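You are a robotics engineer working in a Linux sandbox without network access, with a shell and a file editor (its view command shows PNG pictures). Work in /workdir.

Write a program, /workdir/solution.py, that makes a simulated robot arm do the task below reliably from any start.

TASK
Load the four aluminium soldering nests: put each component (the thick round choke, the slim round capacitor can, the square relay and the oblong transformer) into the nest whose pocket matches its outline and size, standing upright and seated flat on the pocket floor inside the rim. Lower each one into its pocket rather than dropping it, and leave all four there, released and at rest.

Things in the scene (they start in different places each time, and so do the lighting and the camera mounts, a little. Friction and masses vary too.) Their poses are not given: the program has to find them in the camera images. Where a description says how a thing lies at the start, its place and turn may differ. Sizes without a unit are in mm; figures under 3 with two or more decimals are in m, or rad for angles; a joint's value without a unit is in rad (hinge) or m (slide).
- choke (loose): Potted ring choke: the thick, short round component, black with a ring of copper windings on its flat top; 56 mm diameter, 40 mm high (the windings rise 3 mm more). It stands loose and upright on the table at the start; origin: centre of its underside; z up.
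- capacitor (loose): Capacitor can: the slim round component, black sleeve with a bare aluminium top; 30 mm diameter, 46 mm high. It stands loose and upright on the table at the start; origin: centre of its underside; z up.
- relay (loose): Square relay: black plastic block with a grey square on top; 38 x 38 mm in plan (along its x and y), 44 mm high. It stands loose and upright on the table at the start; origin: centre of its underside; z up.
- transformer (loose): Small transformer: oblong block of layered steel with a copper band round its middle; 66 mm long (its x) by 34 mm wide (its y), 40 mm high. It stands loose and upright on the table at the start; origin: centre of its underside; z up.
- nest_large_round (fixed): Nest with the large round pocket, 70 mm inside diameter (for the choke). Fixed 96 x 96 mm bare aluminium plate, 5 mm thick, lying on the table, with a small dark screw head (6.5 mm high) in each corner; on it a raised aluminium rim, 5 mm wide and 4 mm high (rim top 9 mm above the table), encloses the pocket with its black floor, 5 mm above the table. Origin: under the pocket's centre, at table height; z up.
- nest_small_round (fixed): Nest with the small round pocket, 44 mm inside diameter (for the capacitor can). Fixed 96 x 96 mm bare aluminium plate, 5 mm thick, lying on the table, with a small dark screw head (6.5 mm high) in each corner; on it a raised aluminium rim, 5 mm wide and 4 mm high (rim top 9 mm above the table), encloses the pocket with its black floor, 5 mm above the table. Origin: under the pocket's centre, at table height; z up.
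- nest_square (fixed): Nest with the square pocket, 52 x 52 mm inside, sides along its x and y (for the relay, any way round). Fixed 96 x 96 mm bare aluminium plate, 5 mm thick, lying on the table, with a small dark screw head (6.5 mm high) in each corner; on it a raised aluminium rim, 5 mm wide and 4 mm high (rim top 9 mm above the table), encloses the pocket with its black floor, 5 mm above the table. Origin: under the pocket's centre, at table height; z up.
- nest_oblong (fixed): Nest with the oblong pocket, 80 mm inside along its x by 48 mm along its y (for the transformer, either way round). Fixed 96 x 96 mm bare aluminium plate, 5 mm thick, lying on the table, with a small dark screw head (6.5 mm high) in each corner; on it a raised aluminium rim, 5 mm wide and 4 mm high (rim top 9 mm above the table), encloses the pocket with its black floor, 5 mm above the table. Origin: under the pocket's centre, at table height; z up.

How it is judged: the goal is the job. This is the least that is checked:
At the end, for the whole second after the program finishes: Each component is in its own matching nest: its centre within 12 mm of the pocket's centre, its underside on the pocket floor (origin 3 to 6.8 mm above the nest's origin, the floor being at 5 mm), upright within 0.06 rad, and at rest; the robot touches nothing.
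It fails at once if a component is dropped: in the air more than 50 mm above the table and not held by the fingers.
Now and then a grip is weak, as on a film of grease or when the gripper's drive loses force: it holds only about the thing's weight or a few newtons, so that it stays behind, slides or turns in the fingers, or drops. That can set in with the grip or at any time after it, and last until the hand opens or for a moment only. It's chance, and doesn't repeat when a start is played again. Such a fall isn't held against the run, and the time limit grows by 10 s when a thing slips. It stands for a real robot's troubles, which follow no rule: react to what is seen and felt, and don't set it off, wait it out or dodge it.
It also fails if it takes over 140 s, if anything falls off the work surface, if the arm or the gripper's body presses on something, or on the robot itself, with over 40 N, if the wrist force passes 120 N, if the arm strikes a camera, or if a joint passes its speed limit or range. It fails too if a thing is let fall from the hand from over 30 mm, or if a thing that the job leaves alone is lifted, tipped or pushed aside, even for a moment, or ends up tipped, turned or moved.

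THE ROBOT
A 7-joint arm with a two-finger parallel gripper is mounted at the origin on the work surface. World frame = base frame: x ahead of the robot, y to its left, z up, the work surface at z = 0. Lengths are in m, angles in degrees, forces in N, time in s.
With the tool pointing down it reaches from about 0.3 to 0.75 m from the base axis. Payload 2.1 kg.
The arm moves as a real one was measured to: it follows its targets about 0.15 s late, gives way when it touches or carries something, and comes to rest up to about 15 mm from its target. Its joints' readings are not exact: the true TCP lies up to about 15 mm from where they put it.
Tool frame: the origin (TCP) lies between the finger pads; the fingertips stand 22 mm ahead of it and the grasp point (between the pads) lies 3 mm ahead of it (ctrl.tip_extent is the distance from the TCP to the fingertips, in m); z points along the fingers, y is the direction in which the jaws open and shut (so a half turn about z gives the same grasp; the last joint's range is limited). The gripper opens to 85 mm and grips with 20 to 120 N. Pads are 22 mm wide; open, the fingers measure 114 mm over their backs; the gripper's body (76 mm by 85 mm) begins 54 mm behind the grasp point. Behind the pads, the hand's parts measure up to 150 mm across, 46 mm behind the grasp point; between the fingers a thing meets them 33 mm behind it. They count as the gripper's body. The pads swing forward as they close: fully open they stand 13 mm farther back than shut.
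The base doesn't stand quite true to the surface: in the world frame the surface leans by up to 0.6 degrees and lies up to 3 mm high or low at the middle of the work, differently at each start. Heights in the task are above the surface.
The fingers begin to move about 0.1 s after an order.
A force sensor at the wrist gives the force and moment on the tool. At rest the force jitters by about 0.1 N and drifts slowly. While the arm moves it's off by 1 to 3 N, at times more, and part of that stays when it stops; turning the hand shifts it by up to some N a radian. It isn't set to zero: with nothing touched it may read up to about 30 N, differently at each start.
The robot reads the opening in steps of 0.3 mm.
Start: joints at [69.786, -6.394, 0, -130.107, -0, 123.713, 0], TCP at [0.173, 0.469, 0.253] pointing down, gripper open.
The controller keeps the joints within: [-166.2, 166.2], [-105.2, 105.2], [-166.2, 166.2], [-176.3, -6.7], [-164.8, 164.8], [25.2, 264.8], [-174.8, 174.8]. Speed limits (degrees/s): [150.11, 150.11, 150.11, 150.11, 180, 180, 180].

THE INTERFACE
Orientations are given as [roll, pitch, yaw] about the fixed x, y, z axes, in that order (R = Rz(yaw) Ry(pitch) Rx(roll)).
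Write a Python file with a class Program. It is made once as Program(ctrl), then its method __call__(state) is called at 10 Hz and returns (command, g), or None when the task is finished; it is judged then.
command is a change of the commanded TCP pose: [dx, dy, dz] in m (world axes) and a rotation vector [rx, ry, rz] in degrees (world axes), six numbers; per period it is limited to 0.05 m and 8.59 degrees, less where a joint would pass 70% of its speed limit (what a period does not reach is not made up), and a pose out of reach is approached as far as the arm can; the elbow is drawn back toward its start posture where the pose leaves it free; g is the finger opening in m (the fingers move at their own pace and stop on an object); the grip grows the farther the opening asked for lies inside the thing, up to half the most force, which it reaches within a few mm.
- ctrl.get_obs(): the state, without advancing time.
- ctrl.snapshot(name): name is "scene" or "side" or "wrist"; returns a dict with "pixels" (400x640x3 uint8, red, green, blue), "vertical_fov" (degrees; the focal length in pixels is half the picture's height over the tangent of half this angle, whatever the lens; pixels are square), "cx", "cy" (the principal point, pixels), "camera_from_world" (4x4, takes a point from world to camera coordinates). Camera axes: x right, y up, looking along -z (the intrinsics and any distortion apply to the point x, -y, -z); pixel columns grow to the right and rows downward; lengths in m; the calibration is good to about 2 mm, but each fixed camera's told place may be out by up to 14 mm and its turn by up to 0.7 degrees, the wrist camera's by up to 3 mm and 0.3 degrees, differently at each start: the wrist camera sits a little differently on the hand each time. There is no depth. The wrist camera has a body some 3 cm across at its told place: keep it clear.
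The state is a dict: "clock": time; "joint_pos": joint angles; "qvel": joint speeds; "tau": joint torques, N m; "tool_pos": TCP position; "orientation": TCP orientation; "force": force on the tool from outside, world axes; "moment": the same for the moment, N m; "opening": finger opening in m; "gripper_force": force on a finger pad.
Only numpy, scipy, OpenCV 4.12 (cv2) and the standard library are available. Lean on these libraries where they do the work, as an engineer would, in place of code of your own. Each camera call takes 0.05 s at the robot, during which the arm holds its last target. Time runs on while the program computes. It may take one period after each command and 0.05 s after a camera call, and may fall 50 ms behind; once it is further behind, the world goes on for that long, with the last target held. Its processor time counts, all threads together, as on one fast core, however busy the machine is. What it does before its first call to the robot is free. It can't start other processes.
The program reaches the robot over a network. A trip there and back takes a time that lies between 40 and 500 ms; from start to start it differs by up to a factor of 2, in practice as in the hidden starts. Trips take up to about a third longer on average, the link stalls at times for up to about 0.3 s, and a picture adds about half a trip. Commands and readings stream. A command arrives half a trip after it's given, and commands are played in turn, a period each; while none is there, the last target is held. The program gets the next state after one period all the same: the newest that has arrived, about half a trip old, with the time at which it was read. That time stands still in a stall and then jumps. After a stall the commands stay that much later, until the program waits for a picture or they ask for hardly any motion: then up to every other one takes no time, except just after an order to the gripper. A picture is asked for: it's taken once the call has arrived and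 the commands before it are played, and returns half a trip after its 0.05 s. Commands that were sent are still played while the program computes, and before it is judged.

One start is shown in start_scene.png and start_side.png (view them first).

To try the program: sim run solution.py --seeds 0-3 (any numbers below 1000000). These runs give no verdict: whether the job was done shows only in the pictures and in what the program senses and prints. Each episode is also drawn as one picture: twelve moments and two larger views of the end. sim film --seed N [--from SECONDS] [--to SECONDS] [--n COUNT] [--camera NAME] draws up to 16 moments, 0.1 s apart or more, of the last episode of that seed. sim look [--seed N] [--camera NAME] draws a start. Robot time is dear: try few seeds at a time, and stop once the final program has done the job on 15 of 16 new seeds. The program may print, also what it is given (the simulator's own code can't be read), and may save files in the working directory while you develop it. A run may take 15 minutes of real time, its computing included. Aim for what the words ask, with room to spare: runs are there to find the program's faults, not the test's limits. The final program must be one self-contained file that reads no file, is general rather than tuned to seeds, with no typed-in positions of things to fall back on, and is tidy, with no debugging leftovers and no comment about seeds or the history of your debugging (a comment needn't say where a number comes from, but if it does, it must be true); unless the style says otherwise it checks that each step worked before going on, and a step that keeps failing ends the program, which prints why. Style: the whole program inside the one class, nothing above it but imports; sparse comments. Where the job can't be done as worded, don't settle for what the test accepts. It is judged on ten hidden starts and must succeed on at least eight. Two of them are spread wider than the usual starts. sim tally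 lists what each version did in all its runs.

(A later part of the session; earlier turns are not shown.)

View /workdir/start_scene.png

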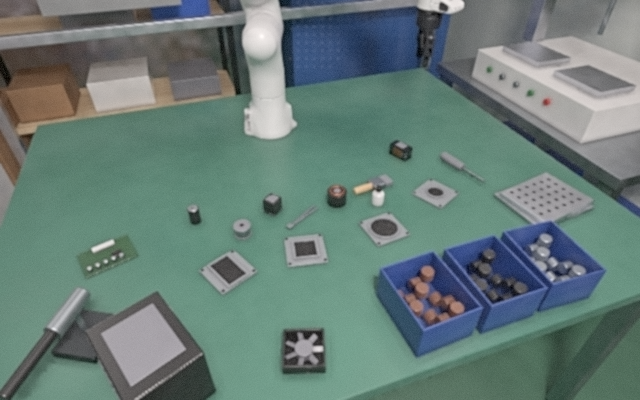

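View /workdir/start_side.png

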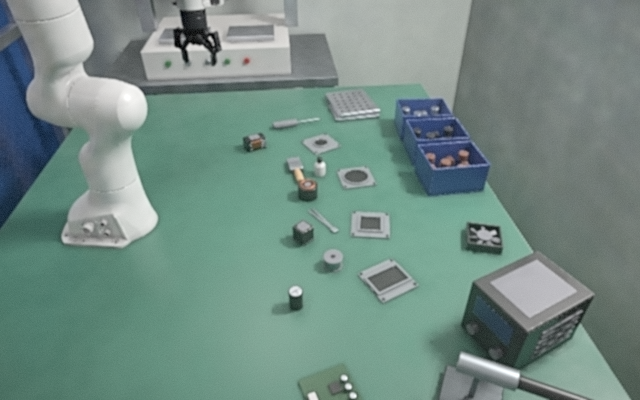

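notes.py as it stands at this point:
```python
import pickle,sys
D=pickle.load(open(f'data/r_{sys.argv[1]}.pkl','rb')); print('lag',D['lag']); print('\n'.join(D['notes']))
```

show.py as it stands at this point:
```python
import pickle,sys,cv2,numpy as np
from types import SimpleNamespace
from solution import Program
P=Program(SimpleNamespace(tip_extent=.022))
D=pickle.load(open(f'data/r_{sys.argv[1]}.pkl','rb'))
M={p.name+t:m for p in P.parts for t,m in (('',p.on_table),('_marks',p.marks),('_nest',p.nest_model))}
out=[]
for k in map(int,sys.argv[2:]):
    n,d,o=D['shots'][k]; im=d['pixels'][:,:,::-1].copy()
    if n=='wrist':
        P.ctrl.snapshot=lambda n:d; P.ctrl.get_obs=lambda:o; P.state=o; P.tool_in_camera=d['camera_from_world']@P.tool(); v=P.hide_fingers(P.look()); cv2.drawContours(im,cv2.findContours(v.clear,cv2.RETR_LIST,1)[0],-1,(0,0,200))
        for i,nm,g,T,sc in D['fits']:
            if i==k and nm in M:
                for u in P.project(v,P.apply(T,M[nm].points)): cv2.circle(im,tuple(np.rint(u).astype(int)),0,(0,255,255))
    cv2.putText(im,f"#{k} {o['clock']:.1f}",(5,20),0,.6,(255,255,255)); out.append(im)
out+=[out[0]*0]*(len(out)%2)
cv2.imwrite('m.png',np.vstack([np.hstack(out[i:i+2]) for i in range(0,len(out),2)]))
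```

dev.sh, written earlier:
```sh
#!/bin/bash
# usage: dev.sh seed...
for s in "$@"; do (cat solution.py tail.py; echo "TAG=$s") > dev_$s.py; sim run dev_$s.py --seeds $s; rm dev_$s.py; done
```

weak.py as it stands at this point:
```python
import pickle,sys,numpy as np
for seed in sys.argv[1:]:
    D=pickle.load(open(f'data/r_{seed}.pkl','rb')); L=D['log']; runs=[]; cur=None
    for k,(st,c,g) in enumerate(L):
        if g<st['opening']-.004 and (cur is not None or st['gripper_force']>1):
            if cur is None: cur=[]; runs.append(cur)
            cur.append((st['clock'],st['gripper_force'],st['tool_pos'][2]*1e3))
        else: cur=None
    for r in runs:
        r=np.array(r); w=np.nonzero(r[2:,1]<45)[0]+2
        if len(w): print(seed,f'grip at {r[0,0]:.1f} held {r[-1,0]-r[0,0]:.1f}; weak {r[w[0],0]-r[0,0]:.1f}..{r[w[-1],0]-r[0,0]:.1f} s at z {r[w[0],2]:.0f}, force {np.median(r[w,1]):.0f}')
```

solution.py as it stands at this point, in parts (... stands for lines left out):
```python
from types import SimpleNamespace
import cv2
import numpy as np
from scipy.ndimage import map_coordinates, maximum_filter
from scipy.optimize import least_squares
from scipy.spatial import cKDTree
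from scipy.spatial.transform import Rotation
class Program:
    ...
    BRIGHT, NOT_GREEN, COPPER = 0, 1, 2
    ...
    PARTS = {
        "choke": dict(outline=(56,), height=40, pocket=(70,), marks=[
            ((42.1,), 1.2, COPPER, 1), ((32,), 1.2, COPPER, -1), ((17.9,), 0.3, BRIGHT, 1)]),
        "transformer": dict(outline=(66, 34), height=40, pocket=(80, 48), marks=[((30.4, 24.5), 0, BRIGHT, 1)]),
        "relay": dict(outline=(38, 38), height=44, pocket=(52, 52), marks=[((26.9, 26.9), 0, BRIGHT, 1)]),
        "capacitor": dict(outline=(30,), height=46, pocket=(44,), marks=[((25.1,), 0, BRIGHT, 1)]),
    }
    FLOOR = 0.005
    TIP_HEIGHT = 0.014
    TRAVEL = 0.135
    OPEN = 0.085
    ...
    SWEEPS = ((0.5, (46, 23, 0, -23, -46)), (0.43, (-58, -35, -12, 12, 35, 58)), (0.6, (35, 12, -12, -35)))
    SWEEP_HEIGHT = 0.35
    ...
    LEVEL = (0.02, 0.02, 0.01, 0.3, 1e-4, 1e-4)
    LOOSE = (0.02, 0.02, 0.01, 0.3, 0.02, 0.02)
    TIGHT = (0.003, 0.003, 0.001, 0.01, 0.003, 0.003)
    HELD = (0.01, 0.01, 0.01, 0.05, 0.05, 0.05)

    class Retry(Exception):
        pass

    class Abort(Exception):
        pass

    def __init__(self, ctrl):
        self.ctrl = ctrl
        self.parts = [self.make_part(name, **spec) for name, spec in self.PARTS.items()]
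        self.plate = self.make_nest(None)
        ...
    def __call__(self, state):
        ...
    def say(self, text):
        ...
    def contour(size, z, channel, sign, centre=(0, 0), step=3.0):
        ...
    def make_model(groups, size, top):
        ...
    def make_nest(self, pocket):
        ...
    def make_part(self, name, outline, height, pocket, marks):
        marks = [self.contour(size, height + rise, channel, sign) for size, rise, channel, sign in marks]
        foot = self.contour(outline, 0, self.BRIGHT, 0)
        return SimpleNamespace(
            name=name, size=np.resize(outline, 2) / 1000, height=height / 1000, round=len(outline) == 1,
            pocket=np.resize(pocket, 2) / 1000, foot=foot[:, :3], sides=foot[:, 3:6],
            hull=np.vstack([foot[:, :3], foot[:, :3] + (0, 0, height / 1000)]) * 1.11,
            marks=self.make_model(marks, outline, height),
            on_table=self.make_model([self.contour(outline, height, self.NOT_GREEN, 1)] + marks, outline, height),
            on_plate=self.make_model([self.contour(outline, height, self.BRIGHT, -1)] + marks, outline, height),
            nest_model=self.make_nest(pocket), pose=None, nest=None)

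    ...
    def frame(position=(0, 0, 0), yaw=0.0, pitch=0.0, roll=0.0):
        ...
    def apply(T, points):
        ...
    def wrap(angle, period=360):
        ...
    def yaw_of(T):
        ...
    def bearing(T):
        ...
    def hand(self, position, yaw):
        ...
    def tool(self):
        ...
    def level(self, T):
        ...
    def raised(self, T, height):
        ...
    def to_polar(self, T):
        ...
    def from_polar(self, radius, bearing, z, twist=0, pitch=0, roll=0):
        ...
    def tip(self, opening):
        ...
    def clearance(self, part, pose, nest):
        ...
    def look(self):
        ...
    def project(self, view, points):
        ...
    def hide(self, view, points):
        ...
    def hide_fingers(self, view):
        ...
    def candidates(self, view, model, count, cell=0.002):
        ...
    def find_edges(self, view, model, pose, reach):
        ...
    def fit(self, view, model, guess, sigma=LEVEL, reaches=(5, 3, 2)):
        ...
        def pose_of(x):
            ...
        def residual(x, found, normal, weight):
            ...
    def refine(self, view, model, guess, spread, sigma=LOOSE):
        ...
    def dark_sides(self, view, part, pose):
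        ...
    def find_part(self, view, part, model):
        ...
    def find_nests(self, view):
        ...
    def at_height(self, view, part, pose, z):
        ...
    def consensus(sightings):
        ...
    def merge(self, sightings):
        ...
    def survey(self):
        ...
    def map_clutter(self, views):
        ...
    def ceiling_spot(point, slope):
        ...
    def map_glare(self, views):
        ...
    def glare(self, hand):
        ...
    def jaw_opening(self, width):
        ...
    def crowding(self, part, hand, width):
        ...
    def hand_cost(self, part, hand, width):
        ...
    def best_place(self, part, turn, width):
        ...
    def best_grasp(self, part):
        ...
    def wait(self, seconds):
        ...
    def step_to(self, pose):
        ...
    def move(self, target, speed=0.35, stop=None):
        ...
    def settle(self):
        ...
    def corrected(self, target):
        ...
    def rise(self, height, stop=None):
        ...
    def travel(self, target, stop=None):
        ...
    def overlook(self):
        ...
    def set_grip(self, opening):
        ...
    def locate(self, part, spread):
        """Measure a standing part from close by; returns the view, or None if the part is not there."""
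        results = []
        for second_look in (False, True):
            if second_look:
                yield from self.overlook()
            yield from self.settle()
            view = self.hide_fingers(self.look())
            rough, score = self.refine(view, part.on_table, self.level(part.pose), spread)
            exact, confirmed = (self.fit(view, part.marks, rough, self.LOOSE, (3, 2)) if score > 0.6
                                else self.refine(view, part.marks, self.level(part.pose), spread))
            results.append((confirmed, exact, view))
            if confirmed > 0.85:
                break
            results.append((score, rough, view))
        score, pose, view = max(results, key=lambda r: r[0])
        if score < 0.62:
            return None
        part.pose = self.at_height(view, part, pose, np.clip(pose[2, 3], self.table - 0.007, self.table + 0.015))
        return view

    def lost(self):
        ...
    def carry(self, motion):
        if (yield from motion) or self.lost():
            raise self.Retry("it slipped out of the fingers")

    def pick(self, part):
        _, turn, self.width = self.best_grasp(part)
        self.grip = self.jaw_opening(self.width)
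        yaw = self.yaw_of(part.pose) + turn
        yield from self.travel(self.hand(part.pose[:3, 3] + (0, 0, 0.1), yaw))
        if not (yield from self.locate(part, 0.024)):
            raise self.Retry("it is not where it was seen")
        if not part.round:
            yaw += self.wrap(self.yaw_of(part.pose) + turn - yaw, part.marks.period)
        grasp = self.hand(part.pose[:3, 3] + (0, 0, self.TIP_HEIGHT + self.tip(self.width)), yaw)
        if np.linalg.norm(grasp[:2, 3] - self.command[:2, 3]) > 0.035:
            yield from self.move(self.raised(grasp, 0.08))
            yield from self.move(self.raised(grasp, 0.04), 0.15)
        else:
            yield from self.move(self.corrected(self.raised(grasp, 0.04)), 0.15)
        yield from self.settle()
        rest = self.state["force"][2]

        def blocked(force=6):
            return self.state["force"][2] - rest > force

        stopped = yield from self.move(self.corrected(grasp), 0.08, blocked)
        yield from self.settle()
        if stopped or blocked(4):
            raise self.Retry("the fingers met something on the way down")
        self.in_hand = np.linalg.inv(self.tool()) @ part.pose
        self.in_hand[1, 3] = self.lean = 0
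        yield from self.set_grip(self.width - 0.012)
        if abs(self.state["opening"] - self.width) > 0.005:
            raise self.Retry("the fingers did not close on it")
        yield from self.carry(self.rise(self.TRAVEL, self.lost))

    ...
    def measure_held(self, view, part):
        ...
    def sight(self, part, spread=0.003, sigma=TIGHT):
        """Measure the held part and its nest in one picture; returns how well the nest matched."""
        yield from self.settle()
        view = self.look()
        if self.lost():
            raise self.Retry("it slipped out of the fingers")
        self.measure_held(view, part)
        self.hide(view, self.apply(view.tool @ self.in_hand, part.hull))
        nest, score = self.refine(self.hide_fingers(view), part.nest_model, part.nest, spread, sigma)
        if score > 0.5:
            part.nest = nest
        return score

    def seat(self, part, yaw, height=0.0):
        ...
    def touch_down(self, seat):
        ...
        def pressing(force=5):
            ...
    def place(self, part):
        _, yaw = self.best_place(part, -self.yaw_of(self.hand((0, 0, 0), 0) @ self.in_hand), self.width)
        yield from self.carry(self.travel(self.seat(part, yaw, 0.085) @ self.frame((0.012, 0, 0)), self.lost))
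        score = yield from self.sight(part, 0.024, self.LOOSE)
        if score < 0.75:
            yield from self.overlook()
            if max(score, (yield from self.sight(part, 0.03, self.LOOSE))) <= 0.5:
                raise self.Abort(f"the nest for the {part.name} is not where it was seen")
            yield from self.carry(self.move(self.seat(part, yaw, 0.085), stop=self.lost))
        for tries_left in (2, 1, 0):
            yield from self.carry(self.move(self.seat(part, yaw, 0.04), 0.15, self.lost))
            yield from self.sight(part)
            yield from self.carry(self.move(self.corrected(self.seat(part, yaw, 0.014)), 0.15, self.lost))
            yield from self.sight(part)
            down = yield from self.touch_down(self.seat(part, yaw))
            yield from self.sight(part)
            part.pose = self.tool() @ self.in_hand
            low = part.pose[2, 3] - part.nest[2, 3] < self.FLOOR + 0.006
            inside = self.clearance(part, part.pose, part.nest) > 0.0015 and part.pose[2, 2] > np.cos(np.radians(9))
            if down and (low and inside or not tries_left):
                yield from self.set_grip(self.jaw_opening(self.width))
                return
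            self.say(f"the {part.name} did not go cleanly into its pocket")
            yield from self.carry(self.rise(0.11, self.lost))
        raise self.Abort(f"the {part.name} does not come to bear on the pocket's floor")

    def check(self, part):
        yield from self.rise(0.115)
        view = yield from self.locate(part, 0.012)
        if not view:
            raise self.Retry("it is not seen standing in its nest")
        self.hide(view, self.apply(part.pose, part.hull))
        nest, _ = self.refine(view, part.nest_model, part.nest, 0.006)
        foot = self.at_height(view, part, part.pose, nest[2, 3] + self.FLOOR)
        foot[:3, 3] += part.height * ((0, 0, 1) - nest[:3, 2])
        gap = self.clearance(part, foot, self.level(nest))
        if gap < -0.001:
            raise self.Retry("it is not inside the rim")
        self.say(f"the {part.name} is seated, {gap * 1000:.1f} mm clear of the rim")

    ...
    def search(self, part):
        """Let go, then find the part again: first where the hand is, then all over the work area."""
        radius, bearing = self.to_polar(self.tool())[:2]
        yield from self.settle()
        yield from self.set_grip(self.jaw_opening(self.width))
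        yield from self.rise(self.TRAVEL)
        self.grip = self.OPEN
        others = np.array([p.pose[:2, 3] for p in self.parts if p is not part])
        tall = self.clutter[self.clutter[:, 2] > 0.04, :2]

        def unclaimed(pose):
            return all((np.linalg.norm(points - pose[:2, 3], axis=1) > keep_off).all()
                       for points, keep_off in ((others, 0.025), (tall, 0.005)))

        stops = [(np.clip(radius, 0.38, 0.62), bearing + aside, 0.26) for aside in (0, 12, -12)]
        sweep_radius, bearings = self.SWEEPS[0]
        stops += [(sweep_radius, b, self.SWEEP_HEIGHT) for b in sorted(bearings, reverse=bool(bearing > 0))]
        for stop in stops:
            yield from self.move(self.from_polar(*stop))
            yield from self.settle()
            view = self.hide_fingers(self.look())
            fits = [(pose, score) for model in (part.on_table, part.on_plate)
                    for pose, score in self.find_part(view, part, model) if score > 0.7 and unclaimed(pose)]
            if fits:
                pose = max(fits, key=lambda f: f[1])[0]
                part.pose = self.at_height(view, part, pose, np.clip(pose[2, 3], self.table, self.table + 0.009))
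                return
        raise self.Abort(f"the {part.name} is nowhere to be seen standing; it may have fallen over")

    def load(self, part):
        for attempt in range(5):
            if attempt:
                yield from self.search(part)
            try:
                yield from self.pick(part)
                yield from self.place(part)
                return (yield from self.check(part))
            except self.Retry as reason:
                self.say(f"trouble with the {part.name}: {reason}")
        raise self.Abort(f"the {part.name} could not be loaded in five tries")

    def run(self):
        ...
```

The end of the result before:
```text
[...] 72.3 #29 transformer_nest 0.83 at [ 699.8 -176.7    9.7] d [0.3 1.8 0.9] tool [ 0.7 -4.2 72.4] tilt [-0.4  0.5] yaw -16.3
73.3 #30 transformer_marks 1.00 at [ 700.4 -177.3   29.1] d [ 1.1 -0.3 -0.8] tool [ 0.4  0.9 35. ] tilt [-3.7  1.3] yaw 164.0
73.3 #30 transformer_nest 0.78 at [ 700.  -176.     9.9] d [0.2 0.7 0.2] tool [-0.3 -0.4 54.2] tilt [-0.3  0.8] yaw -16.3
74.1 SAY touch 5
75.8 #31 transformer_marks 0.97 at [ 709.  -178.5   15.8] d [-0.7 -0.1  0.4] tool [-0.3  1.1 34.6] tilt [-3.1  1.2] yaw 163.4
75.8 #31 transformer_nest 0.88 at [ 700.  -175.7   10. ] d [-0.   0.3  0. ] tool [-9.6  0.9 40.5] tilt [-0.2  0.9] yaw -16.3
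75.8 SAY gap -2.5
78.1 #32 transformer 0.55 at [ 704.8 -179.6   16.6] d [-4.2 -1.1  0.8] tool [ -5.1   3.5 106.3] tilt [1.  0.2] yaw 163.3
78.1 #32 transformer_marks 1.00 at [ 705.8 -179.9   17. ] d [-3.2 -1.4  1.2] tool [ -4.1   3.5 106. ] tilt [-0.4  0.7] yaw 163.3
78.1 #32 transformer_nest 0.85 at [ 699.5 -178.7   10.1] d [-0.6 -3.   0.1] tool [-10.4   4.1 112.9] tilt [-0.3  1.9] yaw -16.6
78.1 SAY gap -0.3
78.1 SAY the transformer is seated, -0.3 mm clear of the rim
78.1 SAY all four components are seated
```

```bash
cd /workdir; python3 - <<'E'
s=open('solution.py').read()
def rep(a,b):
    global s
    assert a in s, a
    s=s.replace(a,b)
rep("        part.pose = self.at_height(view, part, pose, np.clip(pose[2, 3], self.table - 0.007, self.table + 0.015))\n",
"        part.pose = self.at_height(view, part, pose, np.clip(pose[2, 3], self.table - 0.007, self.table + 0.015))\n        part.axis = pose[:3, 2]\n")
rep("pose=None, nest=None)","pose=None, axis=None, nest=None)")
rep('''        foot[:3, 3] += part.height * ((0, 0, 1) - nest[:3, 2])
        gap = self.clearance(part, foot, self.level(nest))
        if gap < -0.001:
            raise self.Retry("it is not inside the rim")
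        self.say(f"the {part.name} is seated, {gap * 1000:.1f} mm clear of the rim")
''','''        foot[:3, 3] += part.height * ((0, 0, 1) - part.axis)
        gap = self.clearance(part, foot, self.level(nest))
        tilt = np.degrees(np.linalg.norm(part.axis - nest[:3, 2]))
        if gap < 0.001 or tilt > 5:
            raise self.Retry(f"it may be on the rim (gap {gap * 1000:.1f} mm, tilt {tilt:.1f} degrees)")
        self.say(f"the {part.name} is seated (gap {gap * 1000:.1f} mm, tilt {tilt:.1f} degrees)")
''')
open('solution.py','w').write(s)
E
cat > t7.py <<'E'
import pickle,sys,numpy as np
from types import SimpleNamespace
from solution import Program
np.set_printoptions(precision=1,suppress=True,linewidth=200)
c=SimpleNamespace(tip_extent=.022); P=Program(c)
def view(sh):
    n,d,o=sh; c.snapshot=lambda n:d; c.get_obs=lambda:o; P.state=o; P.tool_in_camera=d['camera_from_world']@P.tool(); return P.look()
for p in P.parts:
  R=[]
  for seed in sys.argv[1:]:
    D=pickle.load(open(f'data/r_{seed}.pkl','rb'))
    held=[f for f in D['fits'] if f[1]==p.name+'_marks' and D['shots'][f[0]][2]['gripper_force']>5][0]
    hov=[f for f in D['fits'] if f[1]==p.name and f[0]<held[0]][-1]
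    v=P.hide_fingers(view(D['shots'][hov[0]])); A,s=P.fit(v,p.marks,hov[3],P.LOOSE,(3,2))
    w=view(D['shots'][held[0]]); B,s=P.fit(w,p.marks,held[3],P.HELD); ih=np.linalg.inv(w.tool)@B
    zg=[st['tool_pos'][2] for st,_,g in D['log'] if st['clock']>D['shots'][hov[0]][2]['clock'] and st['gripper_force']>5][1]
    chk=[f for f in D['fits'] if f[1]==p.name+'_marks'][-1]; N=[f for f in D['fits'] if f[1]==p.name+'_nest'][-1][3]
    v=P.hide_fingers(view(D['shots'][chk[0]])); C,s=P.fit(v,p.marks,P.level(chk[3]),P.LOOSE,(5,3,2,2))
    foot=P.at_height(v,p,C,N[2,3]+.005); foot[:3,3]+=p.height*((0,0,1)-C[:3,2])
    R.append([(A[2,3]-(zg-ih[2,3]))*1e3,np.degrees(np.linalg.norm(C[:3,2]-N[:3,2])),P.clearance(p,foot,P.level(N))*1e3])
  print(p.name,'hover z error / tilt / gap'); print(np.array(R).T)
E
python3 t7.py 4 7 8 9 10 11 12 2 3 5
```

```text
choke hover z error / tilt / gap
[[-0.9 -0.2 -1.  -0.5 -0.8 -0.7  4.3 -1.4 -0.8 -0.5]
 [ 0.5  1.1  1.3  0.6  1.4  1.8  1.2  0.3  1.2  0.6]
 [ 3.4  2.6  3.2  1.7  1.5  1.5  5.   2.5  2.8  3.7]]
transformer hover z error / tilt / gap
[[-0.4 -4.4  0.4  0.8 -0.3  0.1 -2.1  6.2  0.3  1.7]
 [ 2.6  1.7  0.7  1.6  1.   1.6  1.3  1.   1.2  0.9]
 [ 4.6  5.   5.5  3.9  4.7  5.  -0.1  2.5  5.4  4.7]]
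relay hover z error / tilt / gap
[[-2.4 -2.  -1.2 -1.1 -1.1 -2.1 -2.  -1.3  1.8 -1.9]
 [ 1.6  0.9  0.3  2.1  1.1  1.5  1.3  0.8  2.2  0.6]
 [ 3.9  4.3  4.3  3.7  4.3  4.2 -8.1  4.   3.9  3.7]]
capacitor hover z error / tilt / gap
[[ 0.1 -0.1  0.4 -0.8  0.   0.2 -0.1  4.   2.1 -0.3]
 [ 0.9  1.1  1.7  0.5  0.5  0.9  1.2  2.4  2.8  0.9]
 [ 4.7  5.9  4.5  5.   4.5  4.2  6.7  4.6  3.1  5.6]]
```

```bash
cd /workdir; cat > fault.py <<'E'
Dev = Program
class Program(Dev):
    n = 0
    def touch_down(s, seat):
        s.n += 1
        if s.n in (1, 3, 5):
            seat = seat @ s.frame((0.011, 0, 0) if s.n != 3 else (-0.003, 0.011, 0))
            yield from s.move(s.corrected(s.raised(seat, 0.012)), 0.1); yield from s.settle()
        s.say(f'touch {s.n}')
        return (yield from Dev.touch_down(s, seat))
    def clearance(s, part, pose, nest):
        g = Dev.clearance(s, part, pose, nest)
        return 0.005 if s.n in (1, 3, 5) and s.state['gripper_force'] > 1 else g
E
(cat solution.py tail.py fault.py; echo "TAG=13") > dev_f.py; sim run dev_f.py --seeds 13
```

```text
seed 13: ran (78.66 s, 3.58 s of it while the program computed)
  peaks (forces smoothed over 0.04 s; joint_speed as a share of its limit): {'wrist_N': 10.62, 'joint_speed': 0.58}
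  printed:
      22.0 s  touch 1
      26.2 s  trouble with the relay: it may be on the rim (gap -5.2 mm, tilt 5.3 degrees)
      37.6 s  the relay has turned by -8 degrees in the fingers
      40.4 s  touch 2
      44.5 s  the relay is seated (gap 1.4 mm, tilt 1.2 degrees)
      56.3 s  touch 3
      60.4 s  trouble with the choke: it may be on the rim (gap -7.3 mm, tilt 5.0 degrees)
      77.2 s  stopped: the choke is nowhere to be seen standing; it may have fallen over
seed 13 drawn, picture: /workdir/pics/film_26_13.png
1 run
```

```bash
cd /workdir; python3 notes.py 13 | cut -c1-140 | sed -n 9,50p; python3 - <<'E'
import pickle
D=pickle.load(open('/workdir/data/r_13.pkl','rb')); print([(i,round(s[2]['clock'],1)) for i,s in enumerate(D['shots'])])
E
python3 show.py 13 12 13 14 17 24 25
```

View /workdir/m.png

```text
22.0 SAY touch 1
24.1 #10 relay_marks 1.00 at [667.7 -36.2  13.5] d [ 0.6  0.1 -0.2] tool [ 1.4 -0.2 35.2] tilt [-0.5  1.5] yaw -21.3
24.1 #10 relay_nest 1.00 at [654.7 -31.7   4.4] d [-0.3 -0.  -0.4] tool [-12.4   0.3  44.1] tilt [0.1 1.6] yaw 68.9
26.2 #11 relay 0.47 at [664.7 -36.5  11.5] d [-3.  -0.3 -2. ] tool [  1.3  -1.1 108.9] tilt [-3.6  1.4] yaw -20.9
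26.2 #11 relay_marks 1.00 at [666.  -36.8  11.6] d [-1.7 -0.6 -1.9] tool [  2.6  -1.3 108.8] tilt [-5.2  1.9] yaw -20.9
26.2 #11 relay_nest 1.00 at [654.9 -34.2   4.3] d [ 0.2 -2.4 -0.2] tool [ -8.6   0.3 116.2] tilt [0.  1.3] yaw 68.7
26.2 SAY trouble with the relay: it may be on the rim (gap -5.2 mm, tilt 5.3 degrees)
32.9 #14 relay 0.49 at [665.1 -36.1  11.3] d [-1.   2.8 -1.4] tool [ 0.4 -6.9 99.6] tilt [-4.1  1.6] yaw 68.9
32.9 #14 relay_marks 1.00 at [666.4 -36.7  11.3] d [ 0.4  2.2 -1.4] tool [ 1.9 -6.8 99.5] tilt [-5.8  2.4] yaw 68.9
37.6 #15 relay_marks 1.00 at [666.3 -35.2  94. ] d [ 5.9 -1.3  0.2] tool [ 5.8 -0.9 36.3] tilt [-7.   2.7] yaw 68.9
37.6 SAY the relay has turned by -8 degrees in the fingers
37.6 #15 relay_nest 1.00 at [654.7 -34.3   3.7] d [ 0.  -2.5 -0.8] tool [ -4.6   2.6 126.6] tilt [1.5 1.5] yaw 68.7
39.1 #16 relay_marks 1.00 at [657.9 -39.1  45.4] d [-0.1 -0.5 -0. ] tool [ 5.8 -0.4 36.3] tilt [-1.2  2.4] yaw 68.0
39.1 #16 relay_nest 1.00 at [654.7 -33.7   3.7] d [-0.   0.6 -0. ] tool [ 5.4 -5.  78.3] tilt [1.4 1.5] yaw 68.7
40.4 #17 relay_marks 1.00 at [655.3 -33.5  23. ] d [ 0.2  0.4 -0.1] tool [ 5.9 -0.9 36.3] tilt [-0.   0.3] yaw 68.7
40.4 #17 relay_nest 0.91 at [654.7 -33.3   3.7] d [ 0.   0.4 -0. ] tool [ 8.  -0.9 55.6] tilt [1.4 1.5] yaw 68.7
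40.4 SAY touch 2
42.3 #18 relay_marks 1.00 at [649.9 -32.6   9.3] d [ 0.1  0.4 -0. ] tool [ 5.8 -1.3 36.4] tilt [ 1.  -0.5] yaw 68.9
42.3 #18 relay_nest 0.46 at [654.8 -33.    3.6] d [ 0.   0.3 -0.1] tool [11.4 -2.7 41.3] tilt [1.4 1.5] yaw 68.7
44.5 #19 relay 0.28 at [649.3 -34.7   8.6] d [-0.5 -2.1 -0.7] tool [ 21.3  -0.2 109.4] tilt [-0.3 -0. ] yaw 68.9
44.5 #19 relay_marks 1.00 at [649.4 -34.8   8.1] d [-0.5 -2.2 -1.3] tool [ 21.4  -0.1 109.9] tilt [-0.1 -0. ] yaw 68.6
44.5 #19 relay_nest 0.46 at [654.8 -35.5   4. ] d [ 0.1 -2.2  0.4] tool [ 27.4  -1.5 112.9] tilt [0.3 1.1] yaw 68.7
44.5 SAY the relay is seated (gap 1.4 mm, tilt 1.2 degrees)
47.2 #20 choke 0.98 at [435.7  36.3   5.2] d [-2.6  8.8  1.5] tool [ 0.9 -6.8 96.4] tilt [0.7 0.7] yaw 26.6
53.2 #21 choke_marks 1.00 at [681.  146.9  88.6] d [ 0.1  1.  -1.5] tool [ 1.1 -0.9 33.5] tilt [-1.6 -1.1] yaw 33.5
53.2 #21 choke_nest 1.00 at [665.6 141.6   5.6] d [-3.3  1.   1.9] tool [-16.6   2.4 116.1] tilt [-0.9  1.9] yaw 106.5
54.5 #22 choke_marks 1.00 at [664.2 143.1  44.6] d [ 0.4  0.1 -0.2] tool [ 1.4 -0.9 33.8] tilt [-0.3 -0.5] yaw 33.6
54.5 #22 choke_nest 0.96 at [665.3 143.2   5.7] d [-0.3  1.6  0.1] tool [ 3.1 -0.4 72.6] tilt [-0.9  1.9] yaw 106.6
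55.6 #23 choke_marks 1.00 at [664.9 143.7  25.7] d [ 0.1  0.1 -0. ] tool [ 1.5 -1.  33.8] tilt [-1.2 -0.5] yaw 33.8
55.6 #23 choke_nest 1.00 at [665.  143.9   6. ] d [-0.2  0.7  0.3] tool [ 1.7 -1.1 53.5] tilt [-0.9  1.8] yaw 106.6
56.3 SAY touch 3
58.2 #24 choke_marks 1.00 at [665.1 131.3  14.2] d [ 0.4  0.  -0.2] tool [ 1.9 -1.  34. ] tilt [-1.6  0.2] yaw 33.8
58.2 #24 choke_nest 0.73 at [664.4 144.3   5.9] d [-0.6  0.4 -0.2] tool [  4.  -13.8  42.3] tilt [-0.9  1.8] yaw 106.5
60.4 #25 choke 0.50 at [663.6 127.5  13.2] d [-1.5 -3.8 -1. ] tool [  3.4   1.  107.2] tilt [-0.   6.4] yaw 30.1
60.4 #25 choke_marks 1.00 at [663.2 127.6  13.2] d [-1.9 -3.7 -1. ] tool [  3.    0.8 107.3] tilt [0.6 6.3] yaw 31.1
60.4 #25 choke_nest 0.83 at [665.  142.1   5.4] d [ 0.6 -2.2 -0.5] tool [  7.8 -13.1 114.9] tilt [-0.2  1.4] yaw 106.5
60.4 SAY trouble with the choke: it may be on the rim (gap -7.3 mm, tilt 5.0 degrees)
77.2 SAY stopped: the choke is nowhere to be seen standing; it may have fallen over
[(0, 0.1), (1, 1.7), (2, 3.6), (3, 5.5), (4, 7.5), (5, 9.4), (6, 12.1), (7, 18.9), (8, 20.1), (9, 21.2), (10, 24.1), (11, 26.2), (12, 29.1), (13, 30.6), (14, 32.9), (15, 37.6), (16, 39.1), (17, 40.4), (18, 42.3), (19, 44.5), (20, 47.2), (21, 53.2), (22, 54.5), (23, 55.6), (24, 58.2), (25, 60.4), (26, 63.1), (27, 64.8), (28, 66.9), (29, 69.9), (30, 71.8), (31, 73.5), (32, 75.4), (33, 77.2)]
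```

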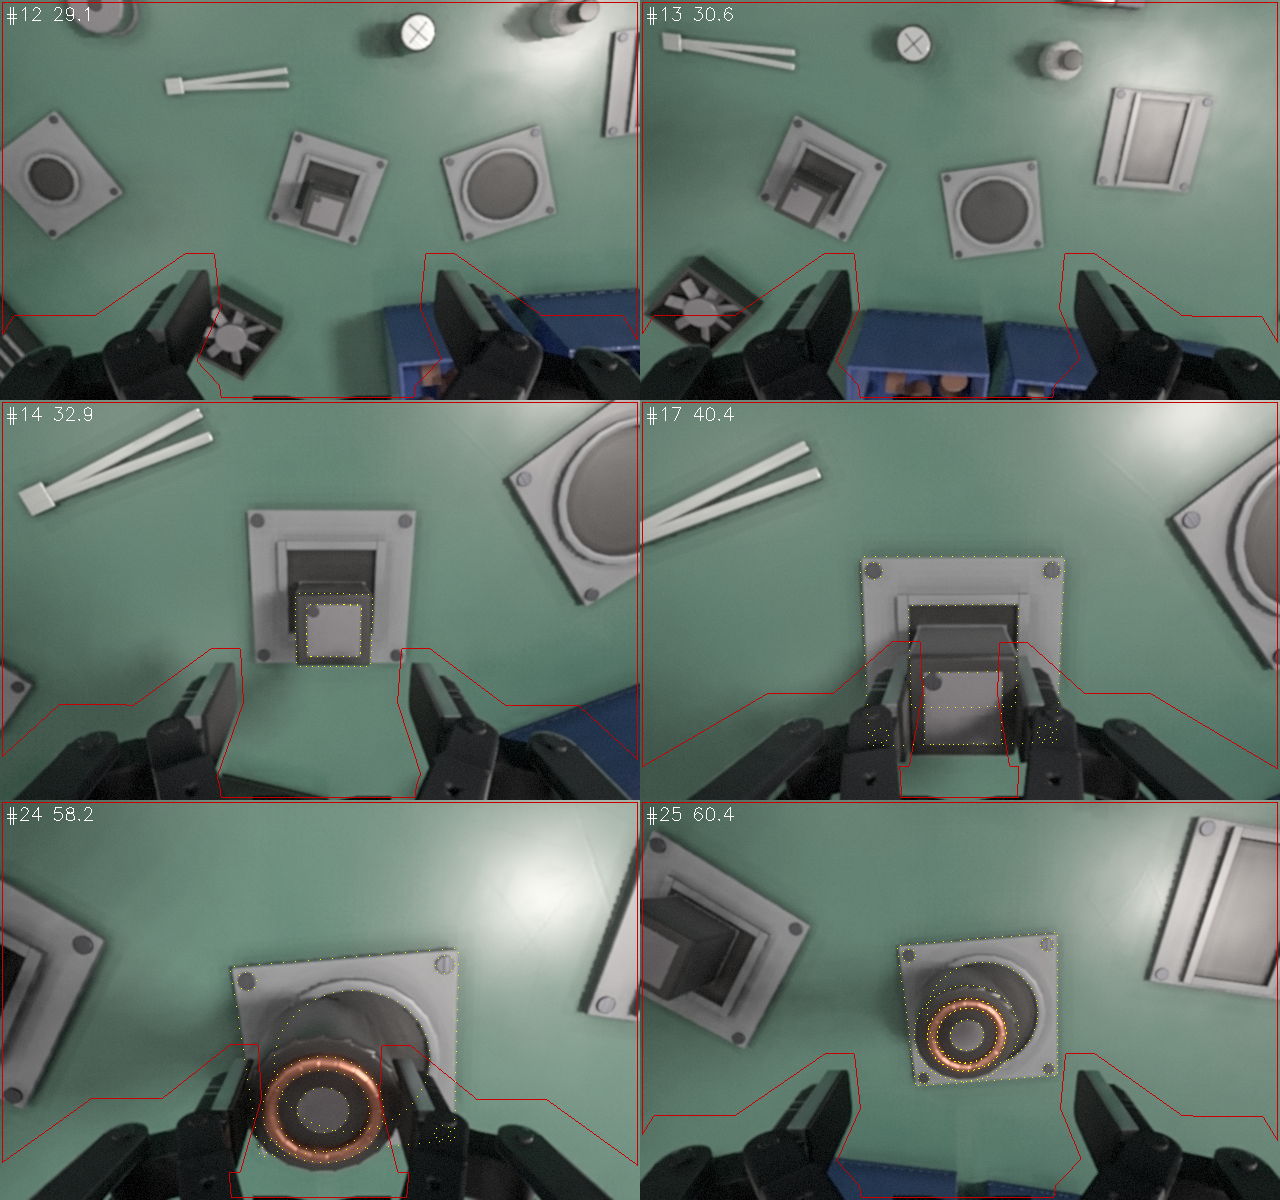

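```bash
cd /workdir; python3 - <<'E'
s=open('solution.py').read()
def rep(a,b):
    global s
    assert a in s, a
    s=s.replace(a,b)
rep("            on_plate=self.make_model([self.contour(outline, height, self.BRIGHT, -1)] + marks, outline, height),\n","")
rep('''    class Abort(Exception):''','''    class Lost(Retry):
        pass

    class Abort(Exception):''')
for t in ('it slipped out of the fingers','it is not where it was seen','it is not seen standing in its nest','the fingers did not close on it','the fingers met something on the way down'):
    rep(f'self.Retry("{t}")',f'self.Lost("{t}")')
rep('''        for tries_left in (2, 1, 0):
''','''        for tries_left in (2, 1, 0):
            if self.lean:
                yield from self.carry(self.move(self.seat(part, yaw, 0.085), stop=self.lost))
''')
rep('''            fits = [(pose, score) for model in (part.on_table, part.on_plate)
                    for pose, score in self.find_part(view, part, model) if score > 0.7 and unclaimed(pose)]
''','''            fits = [(pose, score) for model, needed in ((part.on_table, 0.75), (part.marks, 0.88))
                    for pose, score in self.find_part(view, part, model) if score > needed and unclaimed(pose)]
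''')
rep('''        for attempt in range(5):
            if attempt:
                yield from self.search(part)
''','''        lost = False
        for _ in range(5):
            if lost:
                yield from self.search(part)
''')
rep('''                self.say(f"trouble with the {part.name}: {reason}")
''','''                self.say(f"trouble with the {part.name}: {reason}")
                lost = isinstance(reason, self.Lost)
''')
open('solution.py','w').write(s)
E
cat > t8.py <<'E'
import pickle,sys,numpy as np
from types import SimpleNamespace
from solution import Program
np.set_printoptions(precision=0,suppress=True,linewidth=200)
c=SimpleNamespace(tip_extent=.022); P=Program(c); P.table=.004
def view(sh):
    n,d,o=sh; c.snapshot=lambda n:d; c.get_obs=lambda:o; P.state=o; P.tool_in_camera=d['camera_from_world']@P.tool(); return P.look()
D=pickle.load(open('data/r_13.pkl','rb'))
for k in (12,13,26,27,28,29,30,31,32,33):
    v=P.hide_fingers(view(D['shots'][k])); print(k)
    for p in P.parts: print('   ',p.name,[('T' if m is p.on_table else 'M',tuple((T[:3,3]*1e3).astype(int).tolist()),round(float(s),2)) for m,t in((p.on_table,.7),(p.marks,.8)) for T,s in P.find_part(v,p,m) if s>t])
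E
python3 t8.py
```

```text
12
    choke []
    transformer []
    relay [('M', (660, -38, 13), 1.0)]
    capacitor [('T', (516, 43, 7), 0.95), ('M', (516, 43, 9), 1.0)]
13
    choke []
    transformer []
    relay [('M', (662, -35, 22), 1.0)]
    capacitor [('T', (519, 44, 8), 0.99), ('M', (520, 45, 10), 1.0)]
26
    choke [('M', (665, 128, 10), 1.0)]
    transformer []
    relay [('M', (653, -36, 12), 0.98)]
    capacitor [('T', (520, 45, 9), 0.98), ('M', (520, 45, 12), 1.0)]
27
    choke [('M', (665, 130, 20), 1.0)]
    transformer []
    relay [('M', (455, 218, 9), 0.88)]
    capacitor [('T', (523, 49, 15), 0.9), ('M', (523, 49, 15), 1.0)]
28
    choke [('M', (664, 132, 0), 1.0)]
    transformer []
    relay [('M', (648, -36, 10), 1.0)]
    capacitor [('T', (516, 43, 8), 0.97), ('M', (516, 43, 9), 1.0)]
29
    choke []
    transformer [('T', (306, 332, 3), 0.88)]
    relay [('M', (304, 329, 27), 0.94)]
    capacitor []
30
    choke []
    transformer [('M', (676, -48, -10), 0.81)]
    relay [('M', (655, -35, 15), 0.91)]
    capacitor [('T', (521, 47, 13), 0.96), ('M', (520, 48, 16), 1.0)]
31
    choke [('M', (653, 123, 25), 0.93)]
    transformer []
    relay [('M', (650, -37, 8), 0.94)]
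    capacitor [('T', (515, 43, 9), 0.98), ('M', (515, 42, 12), 1.0)]
32
    choke []
    transformer []
    relay [('M', (643, -36, 4), 0.94)]
    capacitor [('T', (508, 40, 7), 0.87), ('M', (507, 39, 9), 1.0)]
33
    choke []
    transformer []
    relay []
    capacitor []
```

```bash
cd /workdir; python3 - <<'E'
s=open('solution.py').read()
a='''            fits = [(pose, score) for model, needed in ((part.on_table, 0.75), (part.marks, 0.88))
                    for pose, score in self.find_part(view, part, model) if score > needed and unclaimed(pose)]
'''
assert a in s
s=s.replace(a,'''            fits = [(pose, score) for pose, score in self.find_part(view, part, part.on_table) if score > 0.75]
            fits += [(pose, score) for pose, score in self.find_part(view, part, part.marks) if score > 0.88 and on_nest(pose)]
            fits = [fit for fit in fits if unclaimed(fit[0])]
''')
s=s.replace('''        stops = [(np.clip(radius''','''        def on_nest(pose):
            return any(np.linalg.norm(p.nest[:2, 3] - pose[:2, 3]) < 0.08 for p in self.parts)

        stops = [(np.clip(radius''')
open('solution.py','w').write(s)
E
sim run solution.py --seeds 100-107 | grep -v printed
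```

```text
seed 100: ran (77.03 s, 2.91 s of it while the program computed)
  peaks (forces smoothed over 0.04 s; joint_speed as a share of its limit): {'wrist_N': 9.84, 'joint_speed': 0.45}
      26.2 s  the capacitor is seated (gap 5.4 mm, tilt 0.3 degrees)
      42.7 s  the choke is seated (gap 2.8 mm, tilt 0.2 degrees)
      58.0 s  the relay is seated (gap 5.0 mm, tilt 1.5 degrees)
      75.5 s  the transformer is seated (gap 4.5 mm, tilt 1.3 degrees)
      75.5 s  all four components are seated
seed 101: ran (73.38 s, 3.14 s of it while the program computed)
  peaks (forces smoothed over 0.04 s; joint_speed as a share of its limit): {'wrist_N': 10.72, 'joint_speed': 0.44}
      24.4 s  the capacitor is seated (gap 5.1 mm, tilt 2.2 degrees)
      40.2 s  the transformer is seated (gap 6.0 mm, tilt 0.9 degrees)
      56.2 s  the choke is seated (gap 3.9 mm, tilt 0.2 degrees)
      71.9 s  the relay is seated (gap 4.8 mm, tilt 1.6 degrees)
      71.9 s  all four components are seated
seed 102: ran (78.62 s, 2.9 s of it while the program computed)
  peaks (forces smoothed over 0.04 s; joint_speed as a share of its limit): {'wrist_N': 9.91, 'joint_speed': 0.47}
      27.7 s  the choke is seated (gap 6.4 mm, tilt 0.7 degrees)
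      42.5 s  the relay is seated (gap 5.4 mm, tilt 0.6 degrees)
      60.2 s  the transformer is seated (gap 5.4 mm, tilt 0.7 degrees)
      77.2 s  the capacitor is seated (gap 6.8 mm, tilt 1.2 degrees)
      77.2 s  all four components are seated
seed 103: ran (74.95 s, 3.12 s of it while the program computed)
  peaks (forces smoothed over 0.04 s; joint_speed as a share of its limit): {'wrist_N': 10.32, 'joint_speed': 0.43}
      24.8 s  the relay is seated (gap 5.2 mm, tilt 1.2 degrees)
      39.8 s  the choke is seated (gap 4.2 mm, tilt 0.5 degrees)
      56.4 s  the capacitor is seated (gap 4.4 mm, tilt 0.6 degrees)
      73.5 s  the transformer is seated (gap 5.7 mm, tilt 1.5 degrees)
      73.5 s  all four components are seated
seed 104: ran (92.14 s, 7.0 s of it while the program computed)
  peaks (forces smoothed over 0.04 s; joint_speed as a share of its limit): {'wrist_N': 9.31, 'joint_speed': 0.52}
      43.2 s  the relay is seated (gap 5.5 mm, tilt 1.2 degrees)
      58.3 s  the transformer is seated (gap 6.0 mm, tilt 1.5 degrees)
      74.5 s  the capacitor is seated (gap 3.7 mm, tilt 1.2 degrees)
      90.7 s  the choke is seated (gap 3.7 mm, tilt 0.1 degrees)
      90.7 s  all four components are seated
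seed 105: ran (109.3 s, 8.98 s of it while the program computed)
  peaks (forces smoothed over 0.04 s; joint_speed as a share of its limit): {'wrist_N': 9.72, 'joint_speed': 0.42}
      43.3 s  the capacitor is seated (gap 6.4 mm, tilt 0.6 degrees)
      58.4 s  the choke is seated (gap 5.8 mm, tilt 1.0 degrees)
      73.5 s  the relay is seated (gap 4.1 mm, tilt 2.9 degrees)
      83.9 s  the transformer is felt in the fingers but not made out
      93.9 s  trouble with the transformer: it may be on the rim (gap -6.7 mm, tilt 3.1 degrees)
     107.8 s  the transformer is seated (gap 5.2 mm, tilt 0.3 degrees)
     107.8 s  all four components are seated
seed 106: ran (77.21 s, 2.67 s of it while the program computed)
  peaks (forces smoothed over 0.04 s; joint_speed as a share of its limit): {'wrist_N': 9.8, 'joint_speed': 0.48}
      26.4 s  the relay is seated (gap 4.9 mm, tilt 0.7 degrees)
      41.9 s  the choke is seated (gap 4.7 mm, tilt 0.3 degrees)
      57.4 s  the capacitor is seated (gap 6.1 mm, tilt 0.9 degrees)
      75.7 s  the transformer is seated (gap 4.5 mm, tilt 1.4 degrees)
      75.7 s  all four components are seated
seed 107: ran (71.98 s, 2.91 s of it while the program computed)
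  peaks (forces smoothed over 0.04 s; joint_speed as a share of its limit): {'wrist_N': 9.73, 'joint_speed': 0.42}
      23.7 s  the capacitor is seated (gap 3.1 mm, tilt 1.4 degrees)
      39.1 s  the relay is seated (gap 5.1 mm, tilt 1.4 degrees)
      52.9 s  the choke is seated (gap 4.4 mm, tilt 0.5 degrees)
      70.5 s  the transformer is seated (gap 5.9 mm, tilt 1.3 degrees)
      70.5 s  all four components are seated
seed 100 drawn, picture: /workdir/pics/film_34_100.png
seed 101 drawn, picture: /workdir/pics/film_34_101.png
seed 102 drawn, picture: /workdir/pics/film_34_102.png
seed 103 drawn, picture: /workdir/pics/film_34_103.png
seed 104 drawn, picture: /workdir/pics/film_34_104.png
seed 105 drawn, picture: /workdir/pics/film_34_105.png
seed 106 drawn, picture: /workdir/pics/film_34_106.png
seed 107 drawn, picture: /workdir/pics/film_34_107.png
8 run
```

View /workdir/pics/film_34_105.png

```bash
cd /workdir; ./dev.sh 105 | grep -v -e '^1 run' -e drawn -e printed; python3 notes.py 105 | grep transf | cut -c1-140
cat > t9.py <<'E'
import pickle,sys,numpy as np
from types import SimpleNamespace
from solution import Program
np.set_printoptions(precision=0,suppress=True,linewidth=200)
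c=SimpleNamespace(tip_extent=.022); P=Program(c)
def view(sh):
    n,d,o=sh; c.snapshot=lambda n:d; c.get_obs=lambda:o; P.state=o; P.tool_in_camera=d['camera_from_world']@P.tool(); return P.look()
for seed in sys.argv[1:]:
    D=pickle.load(open(f'data/r_{seed}.pkl','rb')); R={}
    for sh in D['shots'][1:6]:
        v=P.hide_fingers(view(sh))
        for p in P.parts: R.setdefault(p.name,[]).extend((v,*f) for f in P.find_part(v,p,p.on_table))
        for p,T,s in P.find_nests(v): R.setdefault('n_'+p.name,[]).append((v,T,s))
    print('seed',seed)
    for k in sorted(R):
        g=P.consensus(R[k]); ids=[id(x) for x in g]
        print(f'  {k:14}',g[0][1][:3,3]*1e3 if g else None,' '.join('%.2f'%x[2] for x in g),'| other',' '.join('%.2f'%x[2] for x in R[k] if id(x) not in ids))
E
python3 t9.py 105
```

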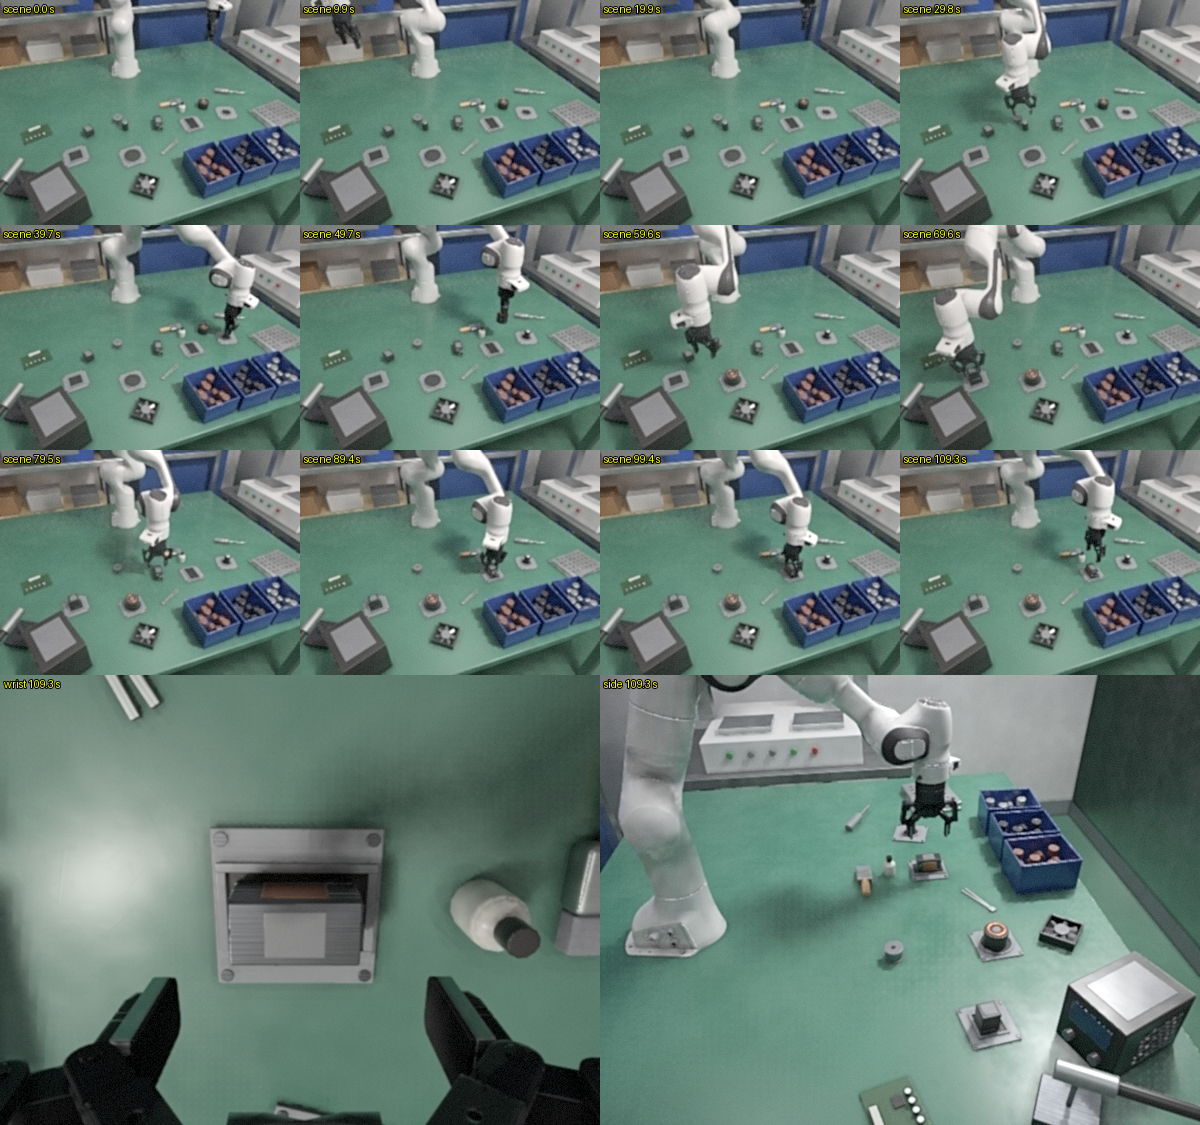

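```text
seed 105: ran (94.78 s, 8.09 s of it while the program computed)
  peaks (forces smoothed over 0.04 s; joint_speed as a share of its limit): {'wrist_N': 9.69, 'joint_speed': 0.43}
      43.3 s  the capacitor is seated (gap 6.6 mm, tilt 0.3 degrees)
      58.4 s  the choke is seated (gap 5.9 mm, tilt 1.2 degrees)
      73.7 s  the relay is seated (gap 3.9 mm, tilt 2.3 degrees)
      93.3 s  the transformer is seated (gap 2.1 mm, tilt 2.5 degrees)
      93.3 s  all four components are seated
77.3 #34 transformer 0.00 at [557.6   6.7   7.5] d [0. 0. 0.] tool [ 3.7  1.4 96.9] tilt [0. 0.] yaw 170.9
77.3 #34 transformer_marks 0.67 at [539.3  10.1 -11.3] d [-18.3   3.5 -18.8] tool [-14.7   0.7 115.9] tilt [-0.   0.3] yaw 172.7
78.8 #35 transformer 0.96 at [552.5  10.6   4.7] d [-5.1  3.9 -2.8] tool [-67.   -0.5 133. ] tilt [0.3 0. ] yaw 172.1
84.3 #36 transformer_marks 0.57 at [605.3 171.1 102.5] d [-3.   3.   8.1] tool [-1.4 -3.2 27.9] tilt [-1.4 -1.1] yaw -178.2
84.3 #36 transformer_marks 0.74 at [611.3 170.3  91.3] d [2.8 2.  4.9] tool [ 4.3 -2.  39.2] tilt [-0.9 -0.9] yaw -178.5
84.3 #36 transformer_marks 0.67 at [598.7 169.6  91.9] d [-1.   1.5  4.9] tool [-8.2 -1.6 38.4] tilt [13.8  0.1] yaw -179.2
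84.3 #36 transformer_marks 0.60 at [617.4 173.1 101. ] d [ 0.3  4.6 13.1] tool [10.7 -4.8 29.6] tilt [-14.3  -4.2] yaw -176.7
84.3 #36 transformer_marks 0.68 at [592.7 169.2  93.8] d [1.3 1.4 4.1] tool [-14.2  -1.4  36.4] tilt [19.9  0.6] yaw -179.4
84.3 #36 transformer_marks 0.58 at [622.  170.8 102.8] d [-3.1  2.1 11.4] tool [15.2 -2.4 27.8] tilt [-29.6  -1.3] yaw -175.1
84.3 #36 transformer_marks 0.63 at [609.9 170.5  89.2] d [ 1.3  2.  10.8] tool [ 2.9 -2.2 41.2] tilt [ 2.2 -1.4] yaw -178.4
84.3 #36 transformer_marks 0.67 at [599.  169.6  91.7] d [-0.8  1.4 12.7] tool [-8.  -1.6 38.5] tilt [13.6 -0. ] yaw -179.2
84.3 #36 transformer_marks 0.50 at [621.8 163.1  83.2] d [ 4.6 -5.6  3.3] tool [14.6  5.7 47.3] tilt [-14.9  -1.3] yaw 175.7
84.3 #36 transformer_marks 0.68 at [592.3 169.2  93.9] d [ 0.8  1.3 12.2] tool [-14.7  -1.5  36.3] tilt [20.3  0.5] yaw -179.5
84.3 #36 transformer_marks 0.49 at [627.5 164.1  95.9] d [ 2.3 -4.7 12.4] tool [20.5  4.5 34.7] tilt [-28.6  -1.5] yaw 177.6
84.3 #36 transformer_marks 0.57 at [605.3 171.1 102.5] d [-3.   3.   8.1] tool [-1.4 -3.2 27.9] tilt [-1.4 -1.1] yaw -178.2
84.3 #36 transformer_marks 0.67 at [589.1 169.9 105.8] d [-10.5   2.   10.8] tool [-17.7  -2.4  24.3] tilt [15.8  0.7] yaw -179.4
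84.3 #36 transformer_marks 0.60 at [617.1 173.  101. ] d [0.1 4.6 5.1] tool [10.4 -4.7 29.6] tilt [-14.  -4.] yaw -176.8
84.3 #36 transformer_marks 0.58 at [583.5 166.7 112. ] d [-7.7 -1.  14.3] tool [-23.3   0.5  18. ] tilt [18.4  0.1] yaw -179.4
84.3 #36 transformer_marks 0.68 at [627.2 171.5 108. ] d [2.2 3.  8.6] tool [20.5 -3.1 22.7] tilt [-29.8  -1.5] yaw -174.7
84.3 #36 transformer_nest 0.96 at [592.9 169.    6.3] d [-3.9  3.7 -1.2] tool [-15.2   0.3 123.8] tilt [0.3 2. ] yaw -178.6
86.3 #37 transformer_marks 0.74 at [591.1 170.2  45.7] d [ 0.5  0.  -0.4] tool [ 4.8 -2.  39.6] tilt [ 0.5 -0.3] yaw -177.9
86.3 #37 transformer_nest 0.76 at [592.6 171.    6.2] d [-0.4  2.  -0.1] tool [ 7.  -2.5 79.1] tilt [0.3 2. ] yaw -178.5
87.3 #38 transformer_marks 0.78 at [591.8 170.9  26.6] d [-0.4 -0.3  0.4] tool [ 4.4 -1.7 39.1] tilt [-0.2  0.4] yaw -178.2
87.3 #38 transformer_nest 0.75 at [592.2 171.9   6.4] d [-0.3  0.9  0.2] tool [ 4.9 -2.6 59.4] tilt [0.3 2. ] yaw -178.5
89.7 #39 transformer_marks 0.76 at [591.1 171.3   6.6] d [-0.1  0.6 -0.3] tool [ 4.3 -2.3 39.5] tilt [ 0.1 -0.1] yaw -178.3
89.7 #39 transformer_nest 0.51 at [591.9 172.5   6.5] d [-0.3  0.6  0.1] tool [ 5.1 -3.6 39.5] tilt [0.3 2. ] yaw -178.5
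91.9 #40 transformer 0.30 at [590.8 164.3   6.4] d [-0.3 -6.9 -0.2] tool [  3.6   2.2 118.1] tilt [ 0.  -0.3] yaw -177.4
91.9 #40 transformer_marks 0.43 at [602.8 174.2  -0.3] d [11.7  3.  -6.9] tool [ 15.8  -7.4 124.8] tilt [ 0. -0.] yaw -178.8
93.3 #41 transformer 0.30 at [588.4 166.4   9.1] d [-2.7 -4.8  2.5] tool [-56.2  -1.5 129.7] tilt [-0.2 -0. ] yaw -178.4
93.3 #41 transformer_marks 0.99 at [588.4 166.4   9.1] d [-2.7 -4.8  2.5] tool [-56.2  -1.5 129.7] tilt [-0.2 -0. ] yaw -178.4
93.3 #41 transformer_nest 0.81 at [593.  167.4   6.1] d [ 1.1 -5.1 -0.4] tool [-51.7  -2.5 132.7] tilt [-0.3  2.5] yaw -178.7
93.3 SAY the transformer is seated (gap 2.1 mm, tilt 2.5 degrees)
seed 105
  capacitor      [ 519. -146.    9.] 0.97 0.95 | other 
  choke          [494. 282.   3.] 0.69 0.69 0.61 | other 
  n_capacitor    [568. 370.  -7.] 0.97 | other 
  n_choke        [ 690. -156.    2.] 0.88 | other 
  n_relay        [ 618. -378.    9.] 1.00 0.78 | other 
  n_transformer  [602. 171.  15.] 0.92 | other 
  relay          [ 509. -312.    6.] 0.92 0.90 0.87 | other 
  transformer    [560.   9.  12.] 0.88 | other 0.62
```

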